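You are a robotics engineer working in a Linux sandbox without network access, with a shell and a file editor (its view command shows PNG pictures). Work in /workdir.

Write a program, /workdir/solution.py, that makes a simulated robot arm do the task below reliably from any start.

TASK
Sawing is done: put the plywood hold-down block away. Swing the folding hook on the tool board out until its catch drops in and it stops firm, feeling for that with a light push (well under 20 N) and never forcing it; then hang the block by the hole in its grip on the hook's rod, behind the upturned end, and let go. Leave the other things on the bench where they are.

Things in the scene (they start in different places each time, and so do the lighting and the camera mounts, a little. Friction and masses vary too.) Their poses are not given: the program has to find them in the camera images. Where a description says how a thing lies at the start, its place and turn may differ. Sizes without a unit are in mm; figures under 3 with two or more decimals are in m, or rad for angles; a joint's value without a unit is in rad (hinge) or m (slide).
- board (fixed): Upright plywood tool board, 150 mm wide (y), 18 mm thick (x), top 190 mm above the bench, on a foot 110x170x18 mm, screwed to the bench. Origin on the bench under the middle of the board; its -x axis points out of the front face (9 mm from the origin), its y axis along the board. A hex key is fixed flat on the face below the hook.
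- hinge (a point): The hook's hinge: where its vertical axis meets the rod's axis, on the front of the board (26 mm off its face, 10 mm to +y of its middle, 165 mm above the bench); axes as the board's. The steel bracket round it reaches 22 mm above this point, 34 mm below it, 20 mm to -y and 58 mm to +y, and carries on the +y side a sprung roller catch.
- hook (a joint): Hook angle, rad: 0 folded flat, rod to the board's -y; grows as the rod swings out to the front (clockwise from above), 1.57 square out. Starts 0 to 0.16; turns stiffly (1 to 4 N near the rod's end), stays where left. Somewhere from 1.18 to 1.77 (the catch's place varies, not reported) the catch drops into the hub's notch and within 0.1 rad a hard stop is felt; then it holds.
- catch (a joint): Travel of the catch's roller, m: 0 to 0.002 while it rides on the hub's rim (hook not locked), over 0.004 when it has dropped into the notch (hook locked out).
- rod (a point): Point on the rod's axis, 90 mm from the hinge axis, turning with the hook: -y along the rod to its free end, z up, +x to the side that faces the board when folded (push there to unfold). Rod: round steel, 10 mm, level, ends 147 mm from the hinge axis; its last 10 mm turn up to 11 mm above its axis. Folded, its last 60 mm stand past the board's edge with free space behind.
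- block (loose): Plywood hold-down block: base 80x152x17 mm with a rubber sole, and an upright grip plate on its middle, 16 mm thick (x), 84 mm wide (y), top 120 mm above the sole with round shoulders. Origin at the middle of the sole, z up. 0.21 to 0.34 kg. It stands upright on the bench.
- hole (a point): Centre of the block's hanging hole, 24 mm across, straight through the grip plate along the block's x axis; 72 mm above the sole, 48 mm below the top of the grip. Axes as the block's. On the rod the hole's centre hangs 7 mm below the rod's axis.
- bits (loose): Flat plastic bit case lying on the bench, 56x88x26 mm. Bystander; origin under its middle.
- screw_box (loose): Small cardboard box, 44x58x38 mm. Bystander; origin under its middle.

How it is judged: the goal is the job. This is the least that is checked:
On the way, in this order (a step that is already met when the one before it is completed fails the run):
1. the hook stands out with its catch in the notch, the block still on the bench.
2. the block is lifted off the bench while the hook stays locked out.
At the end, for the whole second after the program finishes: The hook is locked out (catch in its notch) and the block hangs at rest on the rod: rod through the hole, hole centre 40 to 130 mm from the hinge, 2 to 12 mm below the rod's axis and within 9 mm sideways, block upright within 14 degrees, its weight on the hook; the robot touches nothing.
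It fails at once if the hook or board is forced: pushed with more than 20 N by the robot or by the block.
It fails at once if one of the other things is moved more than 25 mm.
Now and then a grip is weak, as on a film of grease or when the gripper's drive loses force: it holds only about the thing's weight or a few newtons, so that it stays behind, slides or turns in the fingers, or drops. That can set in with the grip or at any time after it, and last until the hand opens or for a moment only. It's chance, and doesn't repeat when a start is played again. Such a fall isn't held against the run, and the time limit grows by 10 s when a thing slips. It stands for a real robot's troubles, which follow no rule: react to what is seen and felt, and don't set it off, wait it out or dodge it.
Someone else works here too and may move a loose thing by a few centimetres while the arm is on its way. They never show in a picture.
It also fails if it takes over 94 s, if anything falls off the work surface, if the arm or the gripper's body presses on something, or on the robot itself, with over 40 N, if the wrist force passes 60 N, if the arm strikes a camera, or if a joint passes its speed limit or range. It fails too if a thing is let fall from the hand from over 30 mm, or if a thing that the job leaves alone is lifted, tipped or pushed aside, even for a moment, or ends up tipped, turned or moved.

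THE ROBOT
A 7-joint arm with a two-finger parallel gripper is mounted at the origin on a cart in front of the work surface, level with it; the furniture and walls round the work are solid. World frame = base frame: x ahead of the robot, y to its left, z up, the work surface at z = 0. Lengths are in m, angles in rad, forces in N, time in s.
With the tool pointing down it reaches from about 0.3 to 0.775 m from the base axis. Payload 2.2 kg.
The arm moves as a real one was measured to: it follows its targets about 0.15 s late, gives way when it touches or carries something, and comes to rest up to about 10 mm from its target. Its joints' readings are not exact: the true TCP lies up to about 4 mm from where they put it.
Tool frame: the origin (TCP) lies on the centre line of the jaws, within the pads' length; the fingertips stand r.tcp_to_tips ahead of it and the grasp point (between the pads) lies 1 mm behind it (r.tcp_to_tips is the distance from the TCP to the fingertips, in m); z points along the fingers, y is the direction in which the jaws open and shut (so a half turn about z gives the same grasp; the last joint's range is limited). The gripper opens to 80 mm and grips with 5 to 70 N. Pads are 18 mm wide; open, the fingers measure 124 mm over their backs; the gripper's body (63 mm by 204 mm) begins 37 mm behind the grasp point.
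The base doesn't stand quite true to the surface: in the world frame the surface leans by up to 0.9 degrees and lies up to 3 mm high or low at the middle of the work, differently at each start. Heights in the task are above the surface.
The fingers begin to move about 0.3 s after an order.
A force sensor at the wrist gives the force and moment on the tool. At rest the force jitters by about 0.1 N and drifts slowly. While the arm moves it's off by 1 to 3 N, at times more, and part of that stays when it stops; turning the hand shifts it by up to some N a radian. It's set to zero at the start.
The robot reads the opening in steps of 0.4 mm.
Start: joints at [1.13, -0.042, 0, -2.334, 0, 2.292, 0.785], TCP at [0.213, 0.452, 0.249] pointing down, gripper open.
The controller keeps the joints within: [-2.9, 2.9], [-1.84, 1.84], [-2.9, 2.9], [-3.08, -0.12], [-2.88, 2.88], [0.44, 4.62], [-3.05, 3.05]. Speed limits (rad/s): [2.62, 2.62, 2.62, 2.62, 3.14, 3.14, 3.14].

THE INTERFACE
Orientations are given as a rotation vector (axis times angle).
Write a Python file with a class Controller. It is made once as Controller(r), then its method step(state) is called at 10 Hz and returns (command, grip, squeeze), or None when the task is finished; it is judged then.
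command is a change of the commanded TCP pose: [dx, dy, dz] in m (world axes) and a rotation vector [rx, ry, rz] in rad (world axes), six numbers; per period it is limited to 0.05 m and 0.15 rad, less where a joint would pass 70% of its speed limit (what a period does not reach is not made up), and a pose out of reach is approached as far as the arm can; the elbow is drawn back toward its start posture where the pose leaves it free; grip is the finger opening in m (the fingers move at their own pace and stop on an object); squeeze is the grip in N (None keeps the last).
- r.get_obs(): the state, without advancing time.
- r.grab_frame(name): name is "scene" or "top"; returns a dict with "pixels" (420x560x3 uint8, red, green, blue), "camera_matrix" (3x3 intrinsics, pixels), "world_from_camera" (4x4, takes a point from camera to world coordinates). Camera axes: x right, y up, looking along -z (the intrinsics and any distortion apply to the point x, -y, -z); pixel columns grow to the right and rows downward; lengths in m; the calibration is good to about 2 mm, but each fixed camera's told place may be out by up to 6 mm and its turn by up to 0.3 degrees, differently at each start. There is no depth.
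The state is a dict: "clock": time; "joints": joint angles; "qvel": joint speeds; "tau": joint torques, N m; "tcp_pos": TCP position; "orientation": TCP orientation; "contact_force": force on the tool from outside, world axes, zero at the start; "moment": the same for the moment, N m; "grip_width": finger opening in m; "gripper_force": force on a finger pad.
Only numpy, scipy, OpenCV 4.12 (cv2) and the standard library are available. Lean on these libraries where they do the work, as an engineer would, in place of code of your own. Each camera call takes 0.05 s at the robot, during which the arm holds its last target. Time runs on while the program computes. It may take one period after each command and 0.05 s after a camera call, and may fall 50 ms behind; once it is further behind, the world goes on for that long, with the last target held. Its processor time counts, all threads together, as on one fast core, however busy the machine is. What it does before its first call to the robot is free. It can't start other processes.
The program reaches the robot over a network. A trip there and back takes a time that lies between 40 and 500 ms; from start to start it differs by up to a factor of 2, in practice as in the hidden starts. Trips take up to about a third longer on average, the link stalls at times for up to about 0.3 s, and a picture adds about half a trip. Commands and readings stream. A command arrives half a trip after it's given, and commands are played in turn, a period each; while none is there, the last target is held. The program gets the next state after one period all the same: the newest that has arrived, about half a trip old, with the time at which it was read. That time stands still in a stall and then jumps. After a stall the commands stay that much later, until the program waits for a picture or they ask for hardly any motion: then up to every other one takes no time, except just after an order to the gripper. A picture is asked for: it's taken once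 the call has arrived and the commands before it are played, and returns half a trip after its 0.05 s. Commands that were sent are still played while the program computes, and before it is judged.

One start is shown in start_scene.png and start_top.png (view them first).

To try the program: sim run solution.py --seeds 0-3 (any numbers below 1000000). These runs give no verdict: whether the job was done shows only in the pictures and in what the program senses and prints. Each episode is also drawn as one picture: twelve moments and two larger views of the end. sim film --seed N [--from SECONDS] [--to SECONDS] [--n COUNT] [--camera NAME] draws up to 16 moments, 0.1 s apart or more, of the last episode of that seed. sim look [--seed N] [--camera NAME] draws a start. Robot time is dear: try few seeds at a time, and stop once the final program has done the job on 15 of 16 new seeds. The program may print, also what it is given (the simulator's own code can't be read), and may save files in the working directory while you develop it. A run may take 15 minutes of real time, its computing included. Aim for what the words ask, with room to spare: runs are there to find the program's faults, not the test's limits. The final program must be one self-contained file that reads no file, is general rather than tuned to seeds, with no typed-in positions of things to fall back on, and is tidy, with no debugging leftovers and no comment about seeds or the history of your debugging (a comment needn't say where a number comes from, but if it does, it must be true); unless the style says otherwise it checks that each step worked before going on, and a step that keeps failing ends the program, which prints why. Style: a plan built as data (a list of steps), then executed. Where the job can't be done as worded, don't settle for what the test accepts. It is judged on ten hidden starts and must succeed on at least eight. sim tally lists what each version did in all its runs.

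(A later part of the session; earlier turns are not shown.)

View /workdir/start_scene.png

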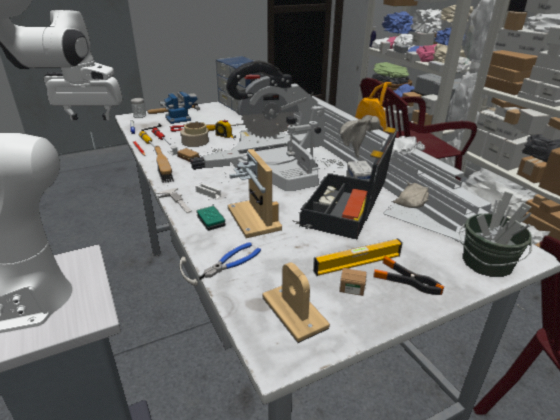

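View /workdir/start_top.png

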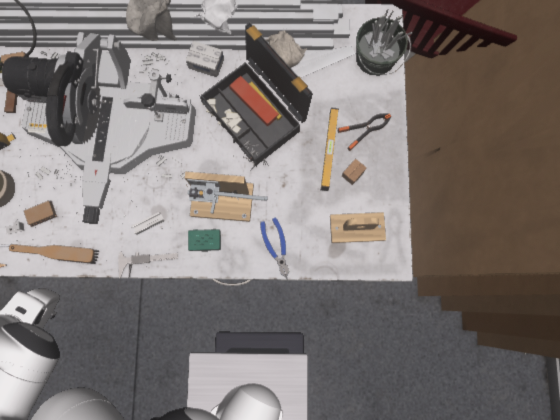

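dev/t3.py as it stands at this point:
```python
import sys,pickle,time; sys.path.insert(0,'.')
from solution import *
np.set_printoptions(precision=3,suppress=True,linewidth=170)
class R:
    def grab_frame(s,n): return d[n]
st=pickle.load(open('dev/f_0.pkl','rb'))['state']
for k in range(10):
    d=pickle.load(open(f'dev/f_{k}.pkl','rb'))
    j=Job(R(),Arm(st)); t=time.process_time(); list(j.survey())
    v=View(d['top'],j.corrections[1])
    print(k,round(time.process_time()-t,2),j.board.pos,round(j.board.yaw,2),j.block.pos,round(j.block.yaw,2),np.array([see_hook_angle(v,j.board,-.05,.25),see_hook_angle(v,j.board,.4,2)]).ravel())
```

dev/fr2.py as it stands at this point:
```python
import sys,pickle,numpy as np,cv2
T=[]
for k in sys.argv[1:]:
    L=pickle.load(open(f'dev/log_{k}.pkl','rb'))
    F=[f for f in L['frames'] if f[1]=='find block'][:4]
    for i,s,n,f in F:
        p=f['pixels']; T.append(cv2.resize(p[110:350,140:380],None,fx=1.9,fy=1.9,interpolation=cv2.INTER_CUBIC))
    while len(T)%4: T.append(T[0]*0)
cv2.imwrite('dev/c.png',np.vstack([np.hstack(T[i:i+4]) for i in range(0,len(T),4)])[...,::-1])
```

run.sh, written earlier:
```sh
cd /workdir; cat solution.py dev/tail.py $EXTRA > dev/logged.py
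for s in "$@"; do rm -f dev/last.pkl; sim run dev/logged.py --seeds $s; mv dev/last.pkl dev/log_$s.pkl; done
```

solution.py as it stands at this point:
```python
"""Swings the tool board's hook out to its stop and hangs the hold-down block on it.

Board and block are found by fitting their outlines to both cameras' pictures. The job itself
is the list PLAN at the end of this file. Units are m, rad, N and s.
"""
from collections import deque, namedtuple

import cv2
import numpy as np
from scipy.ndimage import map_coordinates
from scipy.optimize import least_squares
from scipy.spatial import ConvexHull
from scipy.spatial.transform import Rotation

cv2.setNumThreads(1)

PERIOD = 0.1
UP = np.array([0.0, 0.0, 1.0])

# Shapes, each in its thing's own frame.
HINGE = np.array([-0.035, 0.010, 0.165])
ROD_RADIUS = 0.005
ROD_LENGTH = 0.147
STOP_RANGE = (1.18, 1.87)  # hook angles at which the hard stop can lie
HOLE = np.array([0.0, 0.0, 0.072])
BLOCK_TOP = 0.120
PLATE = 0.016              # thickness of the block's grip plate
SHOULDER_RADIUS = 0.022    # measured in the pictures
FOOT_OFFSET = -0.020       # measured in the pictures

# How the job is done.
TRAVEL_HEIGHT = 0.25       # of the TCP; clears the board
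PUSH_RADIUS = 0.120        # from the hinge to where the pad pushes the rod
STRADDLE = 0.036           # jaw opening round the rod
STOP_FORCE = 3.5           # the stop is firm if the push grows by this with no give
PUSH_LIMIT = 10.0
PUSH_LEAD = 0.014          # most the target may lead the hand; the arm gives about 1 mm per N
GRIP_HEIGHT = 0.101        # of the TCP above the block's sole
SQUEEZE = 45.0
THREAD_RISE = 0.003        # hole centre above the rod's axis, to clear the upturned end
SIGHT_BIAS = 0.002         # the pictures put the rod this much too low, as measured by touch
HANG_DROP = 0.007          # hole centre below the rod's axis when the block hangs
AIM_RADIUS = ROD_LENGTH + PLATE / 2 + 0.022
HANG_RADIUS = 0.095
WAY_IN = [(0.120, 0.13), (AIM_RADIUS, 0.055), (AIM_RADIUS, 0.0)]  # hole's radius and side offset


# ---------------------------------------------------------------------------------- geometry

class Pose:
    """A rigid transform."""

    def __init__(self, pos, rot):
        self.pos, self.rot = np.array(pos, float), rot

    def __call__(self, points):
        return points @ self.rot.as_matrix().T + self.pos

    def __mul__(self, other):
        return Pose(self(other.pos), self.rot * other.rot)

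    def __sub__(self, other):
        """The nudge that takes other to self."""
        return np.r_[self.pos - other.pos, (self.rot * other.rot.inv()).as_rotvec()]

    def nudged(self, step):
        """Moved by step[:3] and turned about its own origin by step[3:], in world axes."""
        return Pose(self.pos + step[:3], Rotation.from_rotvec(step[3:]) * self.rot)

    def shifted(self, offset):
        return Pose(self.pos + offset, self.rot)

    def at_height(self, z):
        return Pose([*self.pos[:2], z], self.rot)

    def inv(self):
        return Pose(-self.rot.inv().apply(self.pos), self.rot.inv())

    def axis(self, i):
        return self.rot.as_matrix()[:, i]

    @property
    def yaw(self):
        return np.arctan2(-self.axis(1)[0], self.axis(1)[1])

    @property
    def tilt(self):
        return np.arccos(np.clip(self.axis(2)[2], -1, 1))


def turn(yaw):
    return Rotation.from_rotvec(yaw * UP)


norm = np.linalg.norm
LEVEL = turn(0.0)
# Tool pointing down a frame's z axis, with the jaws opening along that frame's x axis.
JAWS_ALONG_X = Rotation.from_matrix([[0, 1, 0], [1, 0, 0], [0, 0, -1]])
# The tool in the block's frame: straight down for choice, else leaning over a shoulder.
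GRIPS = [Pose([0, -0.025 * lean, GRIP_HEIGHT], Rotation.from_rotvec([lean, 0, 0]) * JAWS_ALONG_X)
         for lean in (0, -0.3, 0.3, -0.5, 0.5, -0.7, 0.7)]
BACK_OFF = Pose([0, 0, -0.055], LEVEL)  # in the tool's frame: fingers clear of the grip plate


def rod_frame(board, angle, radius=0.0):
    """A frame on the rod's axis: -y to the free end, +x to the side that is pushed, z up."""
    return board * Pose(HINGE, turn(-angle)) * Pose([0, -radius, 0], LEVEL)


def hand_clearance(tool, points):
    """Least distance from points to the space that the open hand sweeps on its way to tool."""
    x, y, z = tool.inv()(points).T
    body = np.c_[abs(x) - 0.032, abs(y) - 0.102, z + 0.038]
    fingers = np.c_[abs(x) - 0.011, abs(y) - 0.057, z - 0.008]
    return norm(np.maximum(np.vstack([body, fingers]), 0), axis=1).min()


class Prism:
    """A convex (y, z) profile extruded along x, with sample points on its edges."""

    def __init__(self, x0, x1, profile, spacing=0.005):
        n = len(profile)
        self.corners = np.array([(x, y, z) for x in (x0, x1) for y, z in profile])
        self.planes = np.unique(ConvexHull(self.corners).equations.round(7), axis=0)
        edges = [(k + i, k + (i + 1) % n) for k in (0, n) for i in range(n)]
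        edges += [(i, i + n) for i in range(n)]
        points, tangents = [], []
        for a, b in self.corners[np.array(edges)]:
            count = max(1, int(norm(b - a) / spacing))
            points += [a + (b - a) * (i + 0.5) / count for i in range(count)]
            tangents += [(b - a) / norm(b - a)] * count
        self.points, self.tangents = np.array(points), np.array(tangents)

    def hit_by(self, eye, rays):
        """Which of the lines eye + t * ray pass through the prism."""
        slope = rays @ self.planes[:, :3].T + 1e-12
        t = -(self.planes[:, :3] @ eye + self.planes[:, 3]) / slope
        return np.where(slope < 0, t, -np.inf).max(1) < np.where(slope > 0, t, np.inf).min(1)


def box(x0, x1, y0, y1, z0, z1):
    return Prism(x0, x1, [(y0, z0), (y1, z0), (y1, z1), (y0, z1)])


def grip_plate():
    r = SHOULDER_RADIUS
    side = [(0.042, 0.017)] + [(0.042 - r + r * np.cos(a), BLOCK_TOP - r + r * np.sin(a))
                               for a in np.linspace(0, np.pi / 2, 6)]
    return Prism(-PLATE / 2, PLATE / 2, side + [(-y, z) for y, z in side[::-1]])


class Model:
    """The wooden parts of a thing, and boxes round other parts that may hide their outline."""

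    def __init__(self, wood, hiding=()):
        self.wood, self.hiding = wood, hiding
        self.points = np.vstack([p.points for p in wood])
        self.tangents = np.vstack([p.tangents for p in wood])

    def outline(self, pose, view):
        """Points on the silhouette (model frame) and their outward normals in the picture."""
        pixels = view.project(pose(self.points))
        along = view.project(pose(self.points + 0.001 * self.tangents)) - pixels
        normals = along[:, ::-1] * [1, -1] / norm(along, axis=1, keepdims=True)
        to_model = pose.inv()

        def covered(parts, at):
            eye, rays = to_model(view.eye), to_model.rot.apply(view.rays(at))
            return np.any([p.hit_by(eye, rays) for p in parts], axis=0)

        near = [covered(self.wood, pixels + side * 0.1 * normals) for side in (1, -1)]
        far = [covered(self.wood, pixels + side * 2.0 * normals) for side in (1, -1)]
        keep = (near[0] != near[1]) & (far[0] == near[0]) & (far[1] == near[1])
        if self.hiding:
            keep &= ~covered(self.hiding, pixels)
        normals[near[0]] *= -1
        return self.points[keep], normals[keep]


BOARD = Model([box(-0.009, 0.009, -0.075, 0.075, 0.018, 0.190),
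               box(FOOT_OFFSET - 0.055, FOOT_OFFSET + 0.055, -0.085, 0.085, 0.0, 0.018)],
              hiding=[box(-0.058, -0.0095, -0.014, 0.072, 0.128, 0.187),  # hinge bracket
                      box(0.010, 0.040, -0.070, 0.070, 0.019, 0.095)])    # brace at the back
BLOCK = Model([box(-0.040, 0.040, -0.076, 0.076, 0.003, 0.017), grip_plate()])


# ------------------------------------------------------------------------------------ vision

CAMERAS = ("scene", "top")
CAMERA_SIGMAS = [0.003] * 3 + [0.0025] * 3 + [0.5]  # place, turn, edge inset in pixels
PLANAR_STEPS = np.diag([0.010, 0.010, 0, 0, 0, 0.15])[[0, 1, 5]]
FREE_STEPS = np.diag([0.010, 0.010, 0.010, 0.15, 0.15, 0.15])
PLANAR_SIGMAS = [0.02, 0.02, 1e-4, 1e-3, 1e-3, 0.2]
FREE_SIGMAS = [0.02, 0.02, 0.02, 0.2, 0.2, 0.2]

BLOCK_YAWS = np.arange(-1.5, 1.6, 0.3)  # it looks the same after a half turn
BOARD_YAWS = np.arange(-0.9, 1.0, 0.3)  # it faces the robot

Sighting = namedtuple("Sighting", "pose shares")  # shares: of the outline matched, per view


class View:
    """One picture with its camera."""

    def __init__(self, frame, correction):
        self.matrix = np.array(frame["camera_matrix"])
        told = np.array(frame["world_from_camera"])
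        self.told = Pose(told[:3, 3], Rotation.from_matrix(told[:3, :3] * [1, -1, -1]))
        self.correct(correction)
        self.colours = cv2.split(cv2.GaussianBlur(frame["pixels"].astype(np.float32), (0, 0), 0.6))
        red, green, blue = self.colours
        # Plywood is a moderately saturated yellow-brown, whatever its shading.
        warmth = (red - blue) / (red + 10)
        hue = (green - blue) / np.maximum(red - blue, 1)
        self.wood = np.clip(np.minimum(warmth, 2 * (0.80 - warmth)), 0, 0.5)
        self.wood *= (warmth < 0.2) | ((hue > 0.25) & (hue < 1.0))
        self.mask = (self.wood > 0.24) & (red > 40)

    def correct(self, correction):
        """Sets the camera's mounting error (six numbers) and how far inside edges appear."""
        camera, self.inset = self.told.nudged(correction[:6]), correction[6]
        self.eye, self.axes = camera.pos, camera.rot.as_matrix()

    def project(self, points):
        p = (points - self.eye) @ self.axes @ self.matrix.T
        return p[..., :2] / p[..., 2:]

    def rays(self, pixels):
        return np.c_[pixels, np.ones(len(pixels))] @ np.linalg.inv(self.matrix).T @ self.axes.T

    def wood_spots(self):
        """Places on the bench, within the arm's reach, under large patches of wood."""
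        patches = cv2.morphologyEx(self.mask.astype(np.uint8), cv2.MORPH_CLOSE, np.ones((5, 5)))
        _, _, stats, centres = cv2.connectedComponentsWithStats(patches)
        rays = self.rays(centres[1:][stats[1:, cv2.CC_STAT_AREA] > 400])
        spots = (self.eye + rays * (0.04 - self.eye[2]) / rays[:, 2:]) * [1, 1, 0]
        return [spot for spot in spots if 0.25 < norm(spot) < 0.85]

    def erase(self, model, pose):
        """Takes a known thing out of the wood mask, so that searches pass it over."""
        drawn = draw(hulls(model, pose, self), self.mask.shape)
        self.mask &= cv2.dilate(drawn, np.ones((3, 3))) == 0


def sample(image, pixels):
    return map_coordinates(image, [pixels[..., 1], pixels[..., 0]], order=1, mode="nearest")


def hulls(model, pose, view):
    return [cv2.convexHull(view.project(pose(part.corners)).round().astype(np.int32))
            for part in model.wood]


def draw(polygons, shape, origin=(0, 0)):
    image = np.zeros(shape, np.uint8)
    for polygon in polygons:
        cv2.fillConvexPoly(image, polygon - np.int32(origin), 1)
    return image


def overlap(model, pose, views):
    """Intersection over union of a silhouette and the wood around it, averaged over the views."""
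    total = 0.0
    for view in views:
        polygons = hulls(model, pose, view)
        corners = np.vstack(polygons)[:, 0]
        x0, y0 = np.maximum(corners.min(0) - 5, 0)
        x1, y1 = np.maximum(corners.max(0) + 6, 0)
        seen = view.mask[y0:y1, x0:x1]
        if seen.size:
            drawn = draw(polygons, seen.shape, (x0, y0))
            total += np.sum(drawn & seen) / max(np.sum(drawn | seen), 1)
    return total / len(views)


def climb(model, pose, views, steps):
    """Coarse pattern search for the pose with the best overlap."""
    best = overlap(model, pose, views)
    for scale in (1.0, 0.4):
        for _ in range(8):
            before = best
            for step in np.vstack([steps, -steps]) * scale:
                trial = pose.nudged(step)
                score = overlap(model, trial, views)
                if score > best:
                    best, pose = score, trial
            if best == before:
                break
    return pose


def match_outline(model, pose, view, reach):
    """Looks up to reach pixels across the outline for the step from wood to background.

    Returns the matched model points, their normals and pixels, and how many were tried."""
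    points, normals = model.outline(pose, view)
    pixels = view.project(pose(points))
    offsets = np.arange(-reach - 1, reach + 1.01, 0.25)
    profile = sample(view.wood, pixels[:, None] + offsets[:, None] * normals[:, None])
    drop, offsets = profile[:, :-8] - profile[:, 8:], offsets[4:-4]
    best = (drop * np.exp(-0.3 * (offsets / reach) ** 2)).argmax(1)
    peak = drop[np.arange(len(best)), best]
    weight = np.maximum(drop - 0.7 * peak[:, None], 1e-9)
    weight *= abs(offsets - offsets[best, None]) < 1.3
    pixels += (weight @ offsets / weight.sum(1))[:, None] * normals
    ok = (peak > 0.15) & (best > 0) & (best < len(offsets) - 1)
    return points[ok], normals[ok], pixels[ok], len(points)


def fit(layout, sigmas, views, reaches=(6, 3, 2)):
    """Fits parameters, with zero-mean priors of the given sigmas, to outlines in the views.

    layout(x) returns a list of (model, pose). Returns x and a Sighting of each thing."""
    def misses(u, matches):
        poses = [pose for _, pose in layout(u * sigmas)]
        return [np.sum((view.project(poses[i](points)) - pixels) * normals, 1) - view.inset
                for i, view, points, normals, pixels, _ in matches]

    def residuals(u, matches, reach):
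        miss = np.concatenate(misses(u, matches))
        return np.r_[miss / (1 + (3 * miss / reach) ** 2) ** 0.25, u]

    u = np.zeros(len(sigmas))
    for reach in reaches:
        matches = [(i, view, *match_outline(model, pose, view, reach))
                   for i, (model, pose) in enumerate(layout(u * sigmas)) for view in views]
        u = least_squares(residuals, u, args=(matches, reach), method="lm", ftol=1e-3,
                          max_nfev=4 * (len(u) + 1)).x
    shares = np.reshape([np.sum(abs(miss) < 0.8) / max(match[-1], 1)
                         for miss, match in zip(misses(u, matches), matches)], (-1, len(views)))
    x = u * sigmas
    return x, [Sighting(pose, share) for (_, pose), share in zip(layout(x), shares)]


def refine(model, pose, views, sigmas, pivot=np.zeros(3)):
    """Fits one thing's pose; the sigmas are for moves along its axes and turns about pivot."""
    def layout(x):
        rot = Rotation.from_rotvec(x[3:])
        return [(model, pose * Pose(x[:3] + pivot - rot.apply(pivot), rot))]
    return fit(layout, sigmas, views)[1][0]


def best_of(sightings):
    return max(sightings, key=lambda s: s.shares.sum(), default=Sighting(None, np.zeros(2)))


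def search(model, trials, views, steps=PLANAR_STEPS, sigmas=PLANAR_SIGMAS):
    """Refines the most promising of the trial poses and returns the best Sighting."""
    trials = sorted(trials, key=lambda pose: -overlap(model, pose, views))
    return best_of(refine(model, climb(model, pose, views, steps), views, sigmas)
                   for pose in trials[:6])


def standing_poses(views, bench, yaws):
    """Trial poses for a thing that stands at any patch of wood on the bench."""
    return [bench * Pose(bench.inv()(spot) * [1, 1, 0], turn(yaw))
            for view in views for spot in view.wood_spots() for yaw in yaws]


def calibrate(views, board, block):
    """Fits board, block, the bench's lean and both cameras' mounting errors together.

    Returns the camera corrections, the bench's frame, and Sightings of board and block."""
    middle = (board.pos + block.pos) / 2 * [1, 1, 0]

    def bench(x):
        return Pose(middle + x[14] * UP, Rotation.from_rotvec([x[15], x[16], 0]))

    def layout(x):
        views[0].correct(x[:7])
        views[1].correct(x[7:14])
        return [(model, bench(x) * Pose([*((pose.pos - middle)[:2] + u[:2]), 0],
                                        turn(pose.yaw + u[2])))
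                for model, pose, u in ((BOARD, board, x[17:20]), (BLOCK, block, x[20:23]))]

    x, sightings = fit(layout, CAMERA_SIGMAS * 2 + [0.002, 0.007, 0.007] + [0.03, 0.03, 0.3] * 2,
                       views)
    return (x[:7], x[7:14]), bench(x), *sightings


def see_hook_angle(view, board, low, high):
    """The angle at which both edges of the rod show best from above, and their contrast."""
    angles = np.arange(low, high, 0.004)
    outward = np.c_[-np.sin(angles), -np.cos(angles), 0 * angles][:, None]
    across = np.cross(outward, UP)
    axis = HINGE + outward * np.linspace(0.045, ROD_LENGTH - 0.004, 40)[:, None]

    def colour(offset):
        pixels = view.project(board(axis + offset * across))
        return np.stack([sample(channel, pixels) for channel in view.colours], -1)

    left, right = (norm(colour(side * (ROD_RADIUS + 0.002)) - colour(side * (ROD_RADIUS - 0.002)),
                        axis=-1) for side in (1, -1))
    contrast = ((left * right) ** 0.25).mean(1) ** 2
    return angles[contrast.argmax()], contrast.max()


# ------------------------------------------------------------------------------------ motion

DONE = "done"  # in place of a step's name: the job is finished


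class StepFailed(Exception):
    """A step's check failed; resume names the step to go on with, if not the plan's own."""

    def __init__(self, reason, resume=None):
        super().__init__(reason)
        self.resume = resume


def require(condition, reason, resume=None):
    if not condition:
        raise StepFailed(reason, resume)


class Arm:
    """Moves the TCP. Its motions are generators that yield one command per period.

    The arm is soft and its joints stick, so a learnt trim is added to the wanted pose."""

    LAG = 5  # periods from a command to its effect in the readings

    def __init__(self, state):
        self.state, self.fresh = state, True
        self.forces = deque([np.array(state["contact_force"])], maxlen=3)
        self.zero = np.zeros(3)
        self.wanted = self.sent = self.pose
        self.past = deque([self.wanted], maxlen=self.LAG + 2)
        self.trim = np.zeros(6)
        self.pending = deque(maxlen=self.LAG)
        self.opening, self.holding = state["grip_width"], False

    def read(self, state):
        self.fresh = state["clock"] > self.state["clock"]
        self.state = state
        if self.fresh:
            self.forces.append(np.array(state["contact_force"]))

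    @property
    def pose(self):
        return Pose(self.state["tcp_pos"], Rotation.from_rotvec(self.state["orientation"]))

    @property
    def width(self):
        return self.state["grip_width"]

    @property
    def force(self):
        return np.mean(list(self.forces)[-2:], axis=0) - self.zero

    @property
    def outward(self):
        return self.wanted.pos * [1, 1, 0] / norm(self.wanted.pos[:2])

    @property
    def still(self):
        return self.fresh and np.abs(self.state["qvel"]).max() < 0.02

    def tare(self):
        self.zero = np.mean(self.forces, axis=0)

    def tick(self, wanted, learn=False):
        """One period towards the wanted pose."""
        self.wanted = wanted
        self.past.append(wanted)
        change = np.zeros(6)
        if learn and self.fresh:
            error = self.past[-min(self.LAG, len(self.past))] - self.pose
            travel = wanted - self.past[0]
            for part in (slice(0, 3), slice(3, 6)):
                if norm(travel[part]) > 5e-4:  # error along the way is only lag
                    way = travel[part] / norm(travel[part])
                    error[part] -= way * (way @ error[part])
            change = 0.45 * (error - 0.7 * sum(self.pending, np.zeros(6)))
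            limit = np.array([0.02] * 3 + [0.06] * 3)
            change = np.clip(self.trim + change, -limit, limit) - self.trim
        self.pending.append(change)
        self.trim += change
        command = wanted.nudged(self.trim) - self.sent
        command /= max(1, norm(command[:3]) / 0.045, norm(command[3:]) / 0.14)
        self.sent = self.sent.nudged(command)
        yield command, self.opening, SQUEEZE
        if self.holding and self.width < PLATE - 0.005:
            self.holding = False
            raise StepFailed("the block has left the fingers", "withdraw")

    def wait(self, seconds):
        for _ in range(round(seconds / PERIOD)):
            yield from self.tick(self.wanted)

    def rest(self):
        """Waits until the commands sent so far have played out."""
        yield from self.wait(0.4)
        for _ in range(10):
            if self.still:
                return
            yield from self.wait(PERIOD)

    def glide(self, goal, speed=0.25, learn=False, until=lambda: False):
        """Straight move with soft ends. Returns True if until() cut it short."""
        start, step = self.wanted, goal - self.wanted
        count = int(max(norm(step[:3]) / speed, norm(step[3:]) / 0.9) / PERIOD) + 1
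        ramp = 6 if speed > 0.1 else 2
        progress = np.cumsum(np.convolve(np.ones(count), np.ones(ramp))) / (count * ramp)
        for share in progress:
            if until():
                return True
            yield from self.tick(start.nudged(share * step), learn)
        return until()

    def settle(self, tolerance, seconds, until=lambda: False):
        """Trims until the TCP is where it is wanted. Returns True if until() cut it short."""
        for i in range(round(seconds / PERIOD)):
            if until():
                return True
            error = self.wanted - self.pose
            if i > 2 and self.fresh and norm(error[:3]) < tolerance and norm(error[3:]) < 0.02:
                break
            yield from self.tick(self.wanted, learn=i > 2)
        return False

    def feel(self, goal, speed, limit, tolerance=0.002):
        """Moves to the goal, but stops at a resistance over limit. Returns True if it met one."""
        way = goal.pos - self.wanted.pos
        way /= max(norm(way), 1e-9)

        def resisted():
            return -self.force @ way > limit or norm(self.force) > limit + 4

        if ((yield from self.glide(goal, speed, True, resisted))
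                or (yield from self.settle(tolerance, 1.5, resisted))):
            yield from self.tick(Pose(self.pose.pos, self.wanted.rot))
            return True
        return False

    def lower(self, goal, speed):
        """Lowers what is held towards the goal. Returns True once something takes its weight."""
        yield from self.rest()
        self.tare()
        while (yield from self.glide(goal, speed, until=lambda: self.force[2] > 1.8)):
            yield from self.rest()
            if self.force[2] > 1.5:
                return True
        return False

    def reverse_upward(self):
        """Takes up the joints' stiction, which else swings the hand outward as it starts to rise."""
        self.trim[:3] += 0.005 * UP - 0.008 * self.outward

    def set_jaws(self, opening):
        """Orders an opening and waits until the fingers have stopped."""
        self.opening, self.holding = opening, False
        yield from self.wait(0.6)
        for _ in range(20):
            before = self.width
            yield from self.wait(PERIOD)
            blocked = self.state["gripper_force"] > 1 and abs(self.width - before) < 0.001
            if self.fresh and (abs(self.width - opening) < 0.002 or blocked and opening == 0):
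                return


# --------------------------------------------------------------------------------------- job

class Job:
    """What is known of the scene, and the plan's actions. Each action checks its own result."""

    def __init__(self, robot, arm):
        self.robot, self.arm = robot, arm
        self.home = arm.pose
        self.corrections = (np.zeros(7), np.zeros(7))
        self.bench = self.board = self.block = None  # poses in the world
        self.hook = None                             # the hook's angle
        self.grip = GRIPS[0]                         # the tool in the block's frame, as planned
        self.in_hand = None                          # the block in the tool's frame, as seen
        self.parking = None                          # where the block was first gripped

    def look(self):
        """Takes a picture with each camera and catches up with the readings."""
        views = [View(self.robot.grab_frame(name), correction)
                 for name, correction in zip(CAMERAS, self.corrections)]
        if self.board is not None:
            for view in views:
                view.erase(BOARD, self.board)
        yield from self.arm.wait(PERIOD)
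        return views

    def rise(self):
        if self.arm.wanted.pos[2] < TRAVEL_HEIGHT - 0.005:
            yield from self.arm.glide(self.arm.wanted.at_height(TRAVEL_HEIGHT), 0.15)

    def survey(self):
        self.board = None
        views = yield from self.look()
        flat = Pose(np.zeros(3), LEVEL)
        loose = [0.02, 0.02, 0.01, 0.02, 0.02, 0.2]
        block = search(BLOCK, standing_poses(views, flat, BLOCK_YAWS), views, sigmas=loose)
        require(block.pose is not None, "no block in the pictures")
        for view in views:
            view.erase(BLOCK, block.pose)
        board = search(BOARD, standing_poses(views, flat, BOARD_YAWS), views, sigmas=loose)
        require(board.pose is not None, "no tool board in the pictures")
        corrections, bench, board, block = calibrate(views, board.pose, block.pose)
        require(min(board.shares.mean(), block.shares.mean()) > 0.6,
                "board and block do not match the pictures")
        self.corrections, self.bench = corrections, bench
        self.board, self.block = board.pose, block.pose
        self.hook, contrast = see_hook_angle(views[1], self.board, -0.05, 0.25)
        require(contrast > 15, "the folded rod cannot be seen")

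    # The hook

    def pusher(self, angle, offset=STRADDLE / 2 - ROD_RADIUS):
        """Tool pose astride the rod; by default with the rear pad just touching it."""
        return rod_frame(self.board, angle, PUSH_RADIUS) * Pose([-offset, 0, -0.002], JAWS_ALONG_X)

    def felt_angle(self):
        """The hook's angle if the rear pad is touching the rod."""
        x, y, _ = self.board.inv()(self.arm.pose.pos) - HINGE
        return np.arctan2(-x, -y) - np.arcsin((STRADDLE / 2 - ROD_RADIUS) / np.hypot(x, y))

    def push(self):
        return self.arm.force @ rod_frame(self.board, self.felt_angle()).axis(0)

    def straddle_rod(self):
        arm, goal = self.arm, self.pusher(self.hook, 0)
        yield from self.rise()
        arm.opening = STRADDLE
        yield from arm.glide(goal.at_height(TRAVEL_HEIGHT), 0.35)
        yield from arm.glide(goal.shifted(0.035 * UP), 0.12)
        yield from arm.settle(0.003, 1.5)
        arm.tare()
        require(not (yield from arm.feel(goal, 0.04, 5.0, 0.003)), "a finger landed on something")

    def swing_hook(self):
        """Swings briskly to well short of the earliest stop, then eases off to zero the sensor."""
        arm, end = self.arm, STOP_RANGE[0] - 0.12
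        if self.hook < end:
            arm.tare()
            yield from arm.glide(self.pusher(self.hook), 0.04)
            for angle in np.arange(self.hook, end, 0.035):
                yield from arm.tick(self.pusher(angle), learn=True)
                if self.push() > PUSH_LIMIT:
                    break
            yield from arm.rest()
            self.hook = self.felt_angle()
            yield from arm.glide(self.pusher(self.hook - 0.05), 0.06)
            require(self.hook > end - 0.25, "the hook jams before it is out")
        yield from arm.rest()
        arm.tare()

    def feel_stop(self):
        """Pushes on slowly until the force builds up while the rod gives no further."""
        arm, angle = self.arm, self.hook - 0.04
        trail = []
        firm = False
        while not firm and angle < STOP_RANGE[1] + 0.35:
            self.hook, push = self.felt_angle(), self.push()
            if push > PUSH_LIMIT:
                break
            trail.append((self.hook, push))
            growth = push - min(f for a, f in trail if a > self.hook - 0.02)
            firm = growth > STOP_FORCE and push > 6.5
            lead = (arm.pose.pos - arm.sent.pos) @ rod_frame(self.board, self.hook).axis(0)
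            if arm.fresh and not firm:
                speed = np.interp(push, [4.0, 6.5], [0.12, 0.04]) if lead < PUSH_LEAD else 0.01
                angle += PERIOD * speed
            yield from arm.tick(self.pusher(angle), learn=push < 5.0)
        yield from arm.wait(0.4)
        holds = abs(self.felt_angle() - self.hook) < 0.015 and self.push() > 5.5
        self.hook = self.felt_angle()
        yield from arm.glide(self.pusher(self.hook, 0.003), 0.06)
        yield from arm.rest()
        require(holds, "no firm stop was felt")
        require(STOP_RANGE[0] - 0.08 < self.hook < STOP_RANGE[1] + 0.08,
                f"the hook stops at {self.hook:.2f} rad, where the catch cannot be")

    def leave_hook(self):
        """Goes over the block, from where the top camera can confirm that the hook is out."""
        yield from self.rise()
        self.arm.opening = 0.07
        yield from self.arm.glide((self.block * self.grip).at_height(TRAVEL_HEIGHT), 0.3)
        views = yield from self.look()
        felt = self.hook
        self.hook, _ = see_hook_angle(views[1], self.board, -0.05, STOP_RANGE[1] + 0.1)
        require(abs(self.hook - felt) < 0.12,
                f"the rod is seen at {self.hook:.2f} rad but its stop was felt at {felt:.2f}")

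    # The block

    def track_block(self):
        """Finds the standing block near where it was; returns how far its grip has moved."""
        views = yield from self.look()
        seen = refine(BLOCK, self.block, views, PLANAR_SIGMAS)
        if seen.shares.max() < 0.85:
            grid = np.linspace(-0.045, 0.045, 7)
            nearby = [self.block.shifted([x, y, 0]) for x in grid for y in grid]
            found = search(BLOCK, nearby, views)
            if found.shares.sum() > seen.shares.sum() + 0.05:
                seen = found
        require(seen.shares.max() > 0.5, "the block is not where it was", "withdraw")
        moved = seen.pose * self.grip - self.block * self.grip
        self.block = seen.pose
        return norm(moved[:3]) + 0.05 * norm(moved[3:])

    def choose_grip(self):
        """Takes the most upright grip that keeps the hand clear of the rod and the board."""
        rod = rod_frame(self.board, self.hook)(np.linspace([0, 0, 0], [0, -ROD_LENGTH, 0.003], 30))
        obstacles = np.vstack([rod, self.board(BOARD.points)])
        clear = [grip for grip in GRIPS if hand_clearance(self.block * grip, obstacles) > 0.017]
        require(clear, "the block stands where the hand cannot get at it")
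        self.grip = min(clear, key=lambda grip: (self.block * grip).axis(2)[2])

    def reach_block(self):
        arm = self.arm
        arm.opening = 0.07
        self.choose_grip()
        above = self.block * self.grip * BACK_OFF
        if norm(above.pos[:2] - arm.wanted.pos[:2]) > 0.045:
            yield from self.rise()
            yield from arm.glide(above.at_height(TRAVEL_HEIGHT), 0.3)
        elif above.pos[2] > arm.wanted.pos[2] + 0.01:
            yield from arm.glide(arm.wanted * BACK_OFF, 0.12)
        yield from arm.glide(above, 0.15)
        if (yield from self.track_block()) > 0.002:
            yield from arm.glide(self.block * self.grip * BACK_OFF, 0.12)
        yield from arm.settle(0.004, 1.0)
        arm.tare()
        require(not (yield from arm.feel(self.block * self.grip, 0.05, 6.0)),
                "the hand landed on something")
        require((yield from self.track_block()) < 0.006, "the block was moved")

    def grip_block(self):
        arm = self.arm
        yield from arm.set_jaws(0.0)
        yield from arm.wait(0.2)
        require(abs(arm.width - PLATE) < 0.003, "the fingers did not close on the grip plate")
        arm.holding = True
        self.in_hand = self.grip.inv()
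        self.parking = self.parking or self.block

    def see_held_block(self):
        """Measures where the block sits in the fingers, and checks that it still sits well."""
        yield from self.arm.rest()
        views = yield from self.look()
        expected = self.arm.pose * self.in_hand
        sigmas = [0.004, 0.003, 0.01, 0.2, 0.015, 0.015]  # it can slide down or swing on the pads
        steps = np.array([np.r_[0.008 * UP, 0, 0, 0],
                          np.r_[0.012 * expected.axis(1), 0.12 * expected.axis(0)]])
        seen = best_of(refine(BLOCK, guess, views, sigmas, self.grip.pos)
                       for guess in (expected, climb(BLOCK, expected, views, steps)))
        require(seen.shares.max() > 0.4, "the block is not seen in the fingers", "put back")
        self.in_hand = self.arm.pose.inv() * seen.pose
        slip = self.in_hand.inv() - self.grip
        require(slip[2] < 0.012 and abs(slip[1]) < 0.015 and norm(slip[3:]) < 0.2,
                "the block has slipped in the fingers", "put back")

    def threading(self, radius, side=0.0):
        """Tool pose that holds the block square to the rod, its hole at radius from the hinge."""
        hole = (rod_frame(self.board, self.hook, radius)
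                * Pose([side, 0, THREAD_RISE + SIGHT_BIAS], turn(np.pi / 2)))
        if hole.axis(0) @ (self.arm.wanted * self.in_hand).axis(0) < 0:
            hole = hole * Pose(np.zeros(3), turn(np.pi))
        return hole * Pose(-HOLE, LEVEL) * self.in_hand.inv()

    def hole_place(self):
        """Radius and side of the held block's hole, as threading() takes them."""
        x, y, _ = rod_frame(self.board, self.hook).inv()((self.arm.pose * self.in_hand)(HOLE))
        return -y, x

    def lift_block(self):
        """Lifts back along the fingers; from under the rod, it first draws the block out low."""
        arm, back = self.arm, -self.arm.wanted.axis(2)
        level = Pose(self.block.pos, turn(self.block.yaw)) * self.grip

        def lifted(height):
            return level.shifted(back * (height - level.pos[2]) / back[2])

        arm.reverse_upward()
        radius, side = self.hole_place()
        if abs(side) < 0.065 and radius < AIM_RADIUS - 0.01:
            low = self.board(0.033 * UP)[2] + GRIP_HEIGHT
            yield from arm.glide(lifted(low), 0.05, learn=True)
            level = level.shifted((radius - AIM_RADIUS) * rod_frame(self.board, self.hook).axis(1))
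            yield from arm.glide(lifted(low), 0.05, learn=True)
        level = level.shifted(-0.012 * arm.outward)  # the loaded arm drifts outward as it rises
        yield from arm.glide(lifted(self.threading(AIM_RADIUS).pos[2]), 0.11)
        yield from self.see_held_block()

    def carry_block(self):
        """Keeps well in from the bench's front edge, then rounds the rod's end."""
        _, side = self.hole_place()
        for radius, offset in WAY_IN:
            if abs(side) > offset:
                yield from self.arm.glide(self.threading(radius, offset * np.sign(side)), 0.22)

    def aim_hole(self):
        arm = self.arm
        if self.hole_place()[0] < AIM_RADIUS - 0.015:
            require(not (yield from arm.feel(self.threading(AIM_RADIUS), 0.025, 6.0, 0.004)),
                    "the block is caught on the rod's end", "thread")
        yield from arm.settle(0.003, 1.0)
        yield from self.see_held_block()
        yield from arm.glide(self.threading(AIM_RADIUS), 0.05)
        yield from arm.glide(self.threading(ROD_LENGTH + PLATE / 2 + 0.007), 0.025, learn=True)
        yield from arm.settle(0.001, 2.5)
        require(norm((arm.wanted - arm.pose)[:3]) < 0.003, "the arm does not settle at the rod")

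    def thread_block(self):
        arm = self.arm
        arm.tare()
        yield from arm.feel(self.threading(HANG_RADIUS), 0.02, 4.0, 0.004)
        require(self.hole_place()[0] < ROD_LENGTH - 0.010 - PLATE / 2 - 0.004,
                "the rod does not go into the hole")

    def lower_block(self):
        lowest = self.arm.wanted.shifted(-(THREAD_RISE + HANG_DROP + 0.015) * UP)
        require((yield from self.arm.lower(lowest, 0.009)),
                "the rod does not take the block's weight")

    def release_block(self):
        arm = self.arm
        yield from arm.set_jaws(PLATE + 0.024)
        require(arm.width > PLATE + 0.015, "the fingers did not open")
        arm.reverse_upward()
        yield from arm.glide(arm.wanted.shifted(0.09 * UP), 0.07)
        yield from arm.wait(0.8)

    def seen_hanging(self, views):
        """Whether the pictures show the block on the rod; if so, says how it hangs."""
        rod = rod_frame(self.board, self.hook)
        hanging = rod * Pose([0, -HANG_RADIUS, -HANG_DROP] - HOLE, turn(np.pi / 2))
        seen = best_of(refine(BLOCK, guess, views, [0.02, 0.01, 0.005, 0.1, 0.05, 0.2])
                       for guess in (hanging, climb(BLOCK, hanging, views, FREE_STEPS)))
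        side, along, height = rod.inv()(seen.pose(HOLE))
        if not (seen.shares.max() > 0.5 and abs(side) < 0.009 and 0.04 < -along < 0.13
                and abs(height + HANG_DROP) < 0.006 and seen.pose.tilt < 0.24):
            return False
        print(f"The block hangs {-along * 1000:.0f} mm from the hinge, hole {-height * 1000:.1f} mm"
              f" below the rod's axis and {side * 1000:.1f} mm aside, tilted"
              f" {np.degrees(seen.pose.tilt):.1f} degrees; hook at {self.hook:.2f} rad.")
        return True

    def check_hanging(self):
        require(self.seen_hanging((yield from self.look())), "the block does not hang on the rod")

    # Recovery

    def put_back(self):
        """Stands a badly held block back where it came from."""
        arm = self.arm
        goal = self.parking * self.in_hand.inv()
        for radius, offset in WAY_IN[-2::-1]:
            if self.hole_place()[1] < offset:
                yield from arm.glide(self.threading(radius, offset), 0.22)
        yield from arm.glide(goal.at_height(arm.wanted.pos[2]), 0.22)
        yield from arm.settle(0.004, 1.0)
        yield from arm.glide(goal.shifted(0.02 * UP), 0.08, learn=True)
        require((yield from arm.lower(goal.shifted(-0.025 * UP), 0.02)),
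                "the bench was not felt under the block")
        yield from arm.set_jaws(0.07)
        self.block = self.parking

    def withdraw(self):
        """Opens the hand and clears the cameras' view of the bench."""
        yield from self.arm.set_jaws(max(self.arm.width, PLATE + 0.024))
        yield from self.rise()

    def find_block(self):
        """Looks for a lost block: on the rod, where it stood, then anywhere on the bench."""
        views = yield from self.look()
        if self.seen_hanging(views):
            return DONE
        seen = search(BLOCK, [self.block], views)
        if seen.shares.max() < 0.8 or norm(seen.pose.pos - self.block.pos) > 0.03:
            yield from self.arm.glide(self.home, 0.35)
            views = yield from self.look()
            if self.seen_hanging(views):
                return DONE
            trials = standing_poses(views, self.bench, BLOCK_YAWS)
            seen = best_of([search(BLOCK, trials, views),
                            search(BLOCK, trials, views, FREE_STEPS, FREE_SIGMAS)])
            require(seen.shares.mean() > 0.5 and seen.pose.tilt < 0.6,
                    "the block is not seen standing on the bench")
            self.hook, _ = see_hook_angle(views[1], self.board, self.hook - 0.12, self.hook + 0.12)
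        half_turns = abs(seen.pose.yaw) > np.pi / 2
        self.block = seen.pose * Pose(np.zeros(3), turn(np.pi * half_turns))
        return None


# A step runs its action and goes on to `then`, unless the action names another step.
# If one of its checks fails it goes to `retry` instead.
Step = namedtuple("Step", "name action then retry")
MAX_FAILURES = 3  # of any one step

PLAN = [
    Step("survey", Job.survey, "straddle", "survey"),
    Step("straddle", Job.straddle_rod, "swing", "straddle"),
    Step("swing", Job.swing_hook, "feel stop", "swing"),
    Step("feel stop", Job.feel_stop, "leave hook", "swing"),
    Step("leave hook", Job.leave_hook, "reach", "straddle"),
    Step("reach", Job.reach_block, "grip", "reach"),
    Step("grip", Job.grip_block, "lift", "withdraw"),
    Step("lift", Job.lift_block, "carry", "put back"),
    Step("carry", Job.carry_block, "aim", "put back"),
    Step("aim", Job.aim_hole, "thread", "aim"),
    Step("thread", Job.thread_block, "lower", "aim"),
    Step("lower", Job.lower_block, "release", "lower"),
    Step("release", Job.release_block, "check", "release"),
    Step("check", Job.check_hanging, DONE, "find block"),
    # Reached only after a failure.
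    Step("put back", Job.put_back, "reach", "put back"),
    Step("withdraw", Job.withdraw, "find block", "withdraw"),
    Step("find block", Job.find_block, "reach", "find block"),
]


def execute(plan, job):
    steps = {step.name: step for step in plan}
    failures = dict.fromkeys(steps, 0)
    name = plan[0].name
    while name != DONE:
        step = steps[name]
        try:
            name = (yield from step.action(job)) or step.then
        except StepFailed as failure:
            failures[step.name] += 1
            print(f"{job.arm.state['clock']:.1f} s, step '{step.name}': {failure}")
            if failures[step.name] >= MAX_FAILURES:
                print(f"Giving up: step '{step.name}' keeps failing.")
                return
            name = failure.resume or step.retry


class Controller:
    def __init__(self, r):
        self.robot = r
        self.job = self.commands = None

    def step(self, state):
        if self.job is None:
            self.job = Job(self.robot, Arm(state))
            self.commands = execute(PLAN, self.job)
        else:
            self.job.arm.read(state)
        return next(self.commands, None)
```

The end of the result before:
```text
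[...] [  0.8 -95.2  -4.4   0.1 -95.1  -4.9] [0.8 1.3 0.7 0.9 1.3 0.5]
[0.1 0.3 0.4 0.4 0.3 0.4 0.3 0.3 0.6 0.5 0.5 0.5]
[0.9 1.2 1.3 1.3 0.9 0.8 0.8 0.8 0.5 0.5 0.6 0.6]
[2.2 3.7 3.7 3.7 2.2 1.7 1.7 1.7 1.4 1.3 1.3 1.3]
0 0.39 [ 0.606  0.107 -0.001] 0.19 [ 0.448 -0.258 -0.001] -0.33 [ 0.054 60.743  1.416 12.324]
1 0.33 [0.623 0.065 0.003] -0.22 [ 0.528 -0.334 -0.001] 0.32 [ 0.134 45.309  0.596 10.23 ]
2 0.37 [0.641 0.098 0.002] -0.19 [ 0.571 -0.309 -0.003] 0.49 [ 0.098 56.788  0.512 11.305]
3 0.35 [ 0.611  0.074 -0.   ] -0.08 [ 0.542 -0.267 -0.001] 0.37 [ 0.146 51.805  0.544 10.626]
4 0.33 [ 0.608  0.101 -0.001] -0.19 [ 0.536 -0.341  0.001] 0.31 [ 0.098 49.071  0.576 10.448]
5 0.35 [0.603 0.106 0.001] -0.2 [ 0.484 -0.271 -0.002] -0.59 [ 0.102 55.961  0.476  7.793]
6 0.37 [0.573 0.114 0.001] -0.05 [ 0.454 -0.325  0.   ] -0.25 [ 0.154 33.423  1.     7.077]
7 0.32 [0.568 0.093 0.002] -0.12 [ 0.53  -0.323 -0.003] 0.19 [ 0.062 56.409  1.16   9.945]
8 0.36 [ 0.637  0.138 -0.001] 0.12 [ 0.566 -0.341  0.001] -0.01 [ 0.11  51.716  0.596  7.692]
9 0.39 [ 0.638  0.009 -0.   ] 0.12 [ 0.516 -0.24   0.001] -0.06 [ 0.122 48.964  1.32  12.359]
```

```bash
cd /workdir; python3 - <<'E'
s=open('solution.py').read()
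def rep(a,b):
    global s
    assert s.count(a)==1,(s.count(a),a)
    s=s.replace(a,b)
rep("SIGHT_BIAS = 0.002  ","SIGHT_BIAS = 0.0025 ")
rep("""norm(colour(side * (ROD_RADIUS + 0.002)) - colour(side * (ROD_RADIUS - 0.002)),
                        axis=-1) for side in (1, -1))""","""norm(colour(side * 1.5 * ROD_RADIUS) - colour(side * 0.8 * ROD_RADIUS), axis=-1)
                   for side in (1, -1))""")
rep("contrast > 15","contrast > 12")
rep("""rod.inv()(seen.pose(HOLE))
""","""rod.inv()(seen.pose(HOLE)) - SIGHT_BIAS * UP
""")
rep("""        if self.arm.wanted.pos[2] < TRAVEL_HEIGHT - 0.005:
            yield from self.arm.glide(self.arm.wanted.at_height(TRAVEL_HEIGHT), 0.15)
""","""        if self.arm.wanted.pos[2] < TRAVEL_HEIGHT - 0.005:
            yield from self.arm.glide(self.arm.wanted.slid_to_height(TRAVEL_HEIGHT), 0.15)
""")
rep("""    def inv(self):""","""    def slid_to_height(self, z):
        \"\"\"Moved along its own z axis.\"\"\"
        return self.shifted(self.axis(2) * (z - self.pos[2]) / self.axis(2)[2])

    def inv(self):""")
rep("""        arm, back = self.arm, -self.arm.wanted.axis(2)
        level = Pose(self.block.pos, turn(self.block.yaw)) * self.grip

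        def lifted(height):
            return level.shifted(back * (height - level.pos[2]) / back[2])

        arm.reverse_upward()
        radius, side = self.hole_place()
        if abs(side) < 0.065 and radius < AIM_RADIUS - 0.01:
            low = self.board(0.033 * UP)[2] + GRIP_HEIGHT
            yield from arm.glide(lifted(low), 0.05, learn=True)
            level = level.shifted((radius - AIM_RADIUS) * rod_frame(self.board, self.hook).axis(1))
            yield from arm.glide(lifted(low), 0.05, learn=True)
        level = level.shifted(-0.012 * arm.outward)  # the loaded arm drifts outward as it rises
        yield from arm.glide(lifted(self.threading(AIM_RADIUS).pos[2]), 0.11)
""","""        arm = self.arm
        radius, side = self.hole_place()
        path = Pose(arm.wanted.pos, arm.wanted.rot)
        upright = turn(self.block.yaw) * self.grip.rot
        arm.reverse_upward()
        if abs(side) < 0.065 and radius < AIM_RADIUS - 0.005:
            path = path.slid_to_height(self.board((0.033 + GRIP_HEIGHT) * UP)[2])
            yield from arm.glide(Pose(path.pos, upright), 0.05, learn=True)
            path = path.shifted((radius - AIM_RADIUS) * rod_frame(self.board, self.hook).axis(1))
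            yield from arm.glide(Pose(path.pos, upright), 0.05, learn=True)
        path = path.slid_to_height(self.threading(AIM_RADIUS).pos[2])
        # The loaded arm drifts outward as it rises.
        yield from arm.glide(Pose(path.pos - 0.012 * arm.outward, upright), 0.11)
""")
rep("""        radius, side = self.hole_place()
        path = Pose(arm.wanted.pos, arm.wanted.rot)
""","""        radius, side = self.hole_place()
        path = arm.wanted
""")
open('solution.py','w').write(s)
E
python3 dev/t3.py | cut -c60-; . dev/mk.sh
mk aim 32 8 0.03; EXTRA=dev/inj.py bash dev/run.sh 14
cat > dev/inj.py <<'E'

_see=Job.see_held_block; _n=[0]
def _s(self):
    yield from _see(self); _n[0]+=1
    if _n[0]==2: raise StepFailed("staged slip","put back")
    if _n[0]==4: self.in_hand=self.in_hand*Pose([0,0,0.012],LEVEL)
Job.see_held_block=_s
E
EXTRA=dev/inj.py bash dev/run.sh 15; python3 dev/fr2.py 14
```

```text
.33 [ 0.05  58.756  1.416  9.737]
2 [ 0.134 43.145  0.52   8.648]
9 [ 0.094 54.153  0.516  9.994]
0.37 [ 0.146 50.852  0.552  9.409]
0.31 [ 0.098 46.696  0.568  9.421]
9 [ 0.102 51.871  0.976  6.927]
25 [ 0.154 30.452  0.996  6.554]
9 [ 0.062 51.719  1.06   9.281]
0.01 [ 0.13  40.308  0.6    7.003]
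0.06 [ 0.118 47.348  1.316 11.433]
seed 14: ran (71.65 s, 0.28 s of it while the program computed)
  peaks (forces smoothed over 0.04 s; joint_speed as a share of its limit): {'wrist_N': 11.42, 'joint_speed': 0.4}
  printed:
    38.5 s, step 'thread': the block has left the fingers
    The block hangs 94 mm from the hinge, hole 7.5 mm below the rod's axis and 0.2 mm aside, tilted 0.6 degrees; hook at 1.49 rad.
    survey@0.0 straddle@0.4 swing@6.0 feel stop@10.9 leave hook@17.9 reach@21.8 grip@27.1 lift@28.4 carry@30.7 aim@33.5 thread@38.2 withdraw@38.5 find block@40.3 reach@43.1 grip@50.2 lift@51.5 carry@54.5 aim@55.9 thread@60.4 lower@64.2 release@66.7 check@69.7
seed 14 drawn, picture: /workdir/pics/film_25_14.png
1 run
seed 15: ran (72.12 s, 0.19 s of it while the program computed)
  peaks (forces smoothed over 0.04 s; joint_speed as a share of its limit): {'wrist_N': 22.93, 'joint_speed': 0.43}
  printed:
    37.5 s, step 'aim': staged slip
    68.6 s, step 'thread': the rod does not go into the hole
    68.9 s, step 'aim': the block is caught on the rod's end
    70.3 s, step 'thread': the rod does not go into the hole
    70.6 s, step 'aim': the block is caught on the rod's end
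    Giving up: step 'aim' keeps failing.
    survey@0.0 straddle@0.5 swing@5.8 feel stop@10.8 leave hook@17.7 reach@21.9 grip@27.0 lift@28.4 carry@30.9 aim@34.3 put back@37.5 reach@47.7 grip@54.5 lift@55.9 carry@58.5 aim@62.0 thread@67.5 aim@68.6 thread@68.9 aim@70.3
seed 15 drawn, picture: /workdir/pics/film_26_15.png
1 run
```

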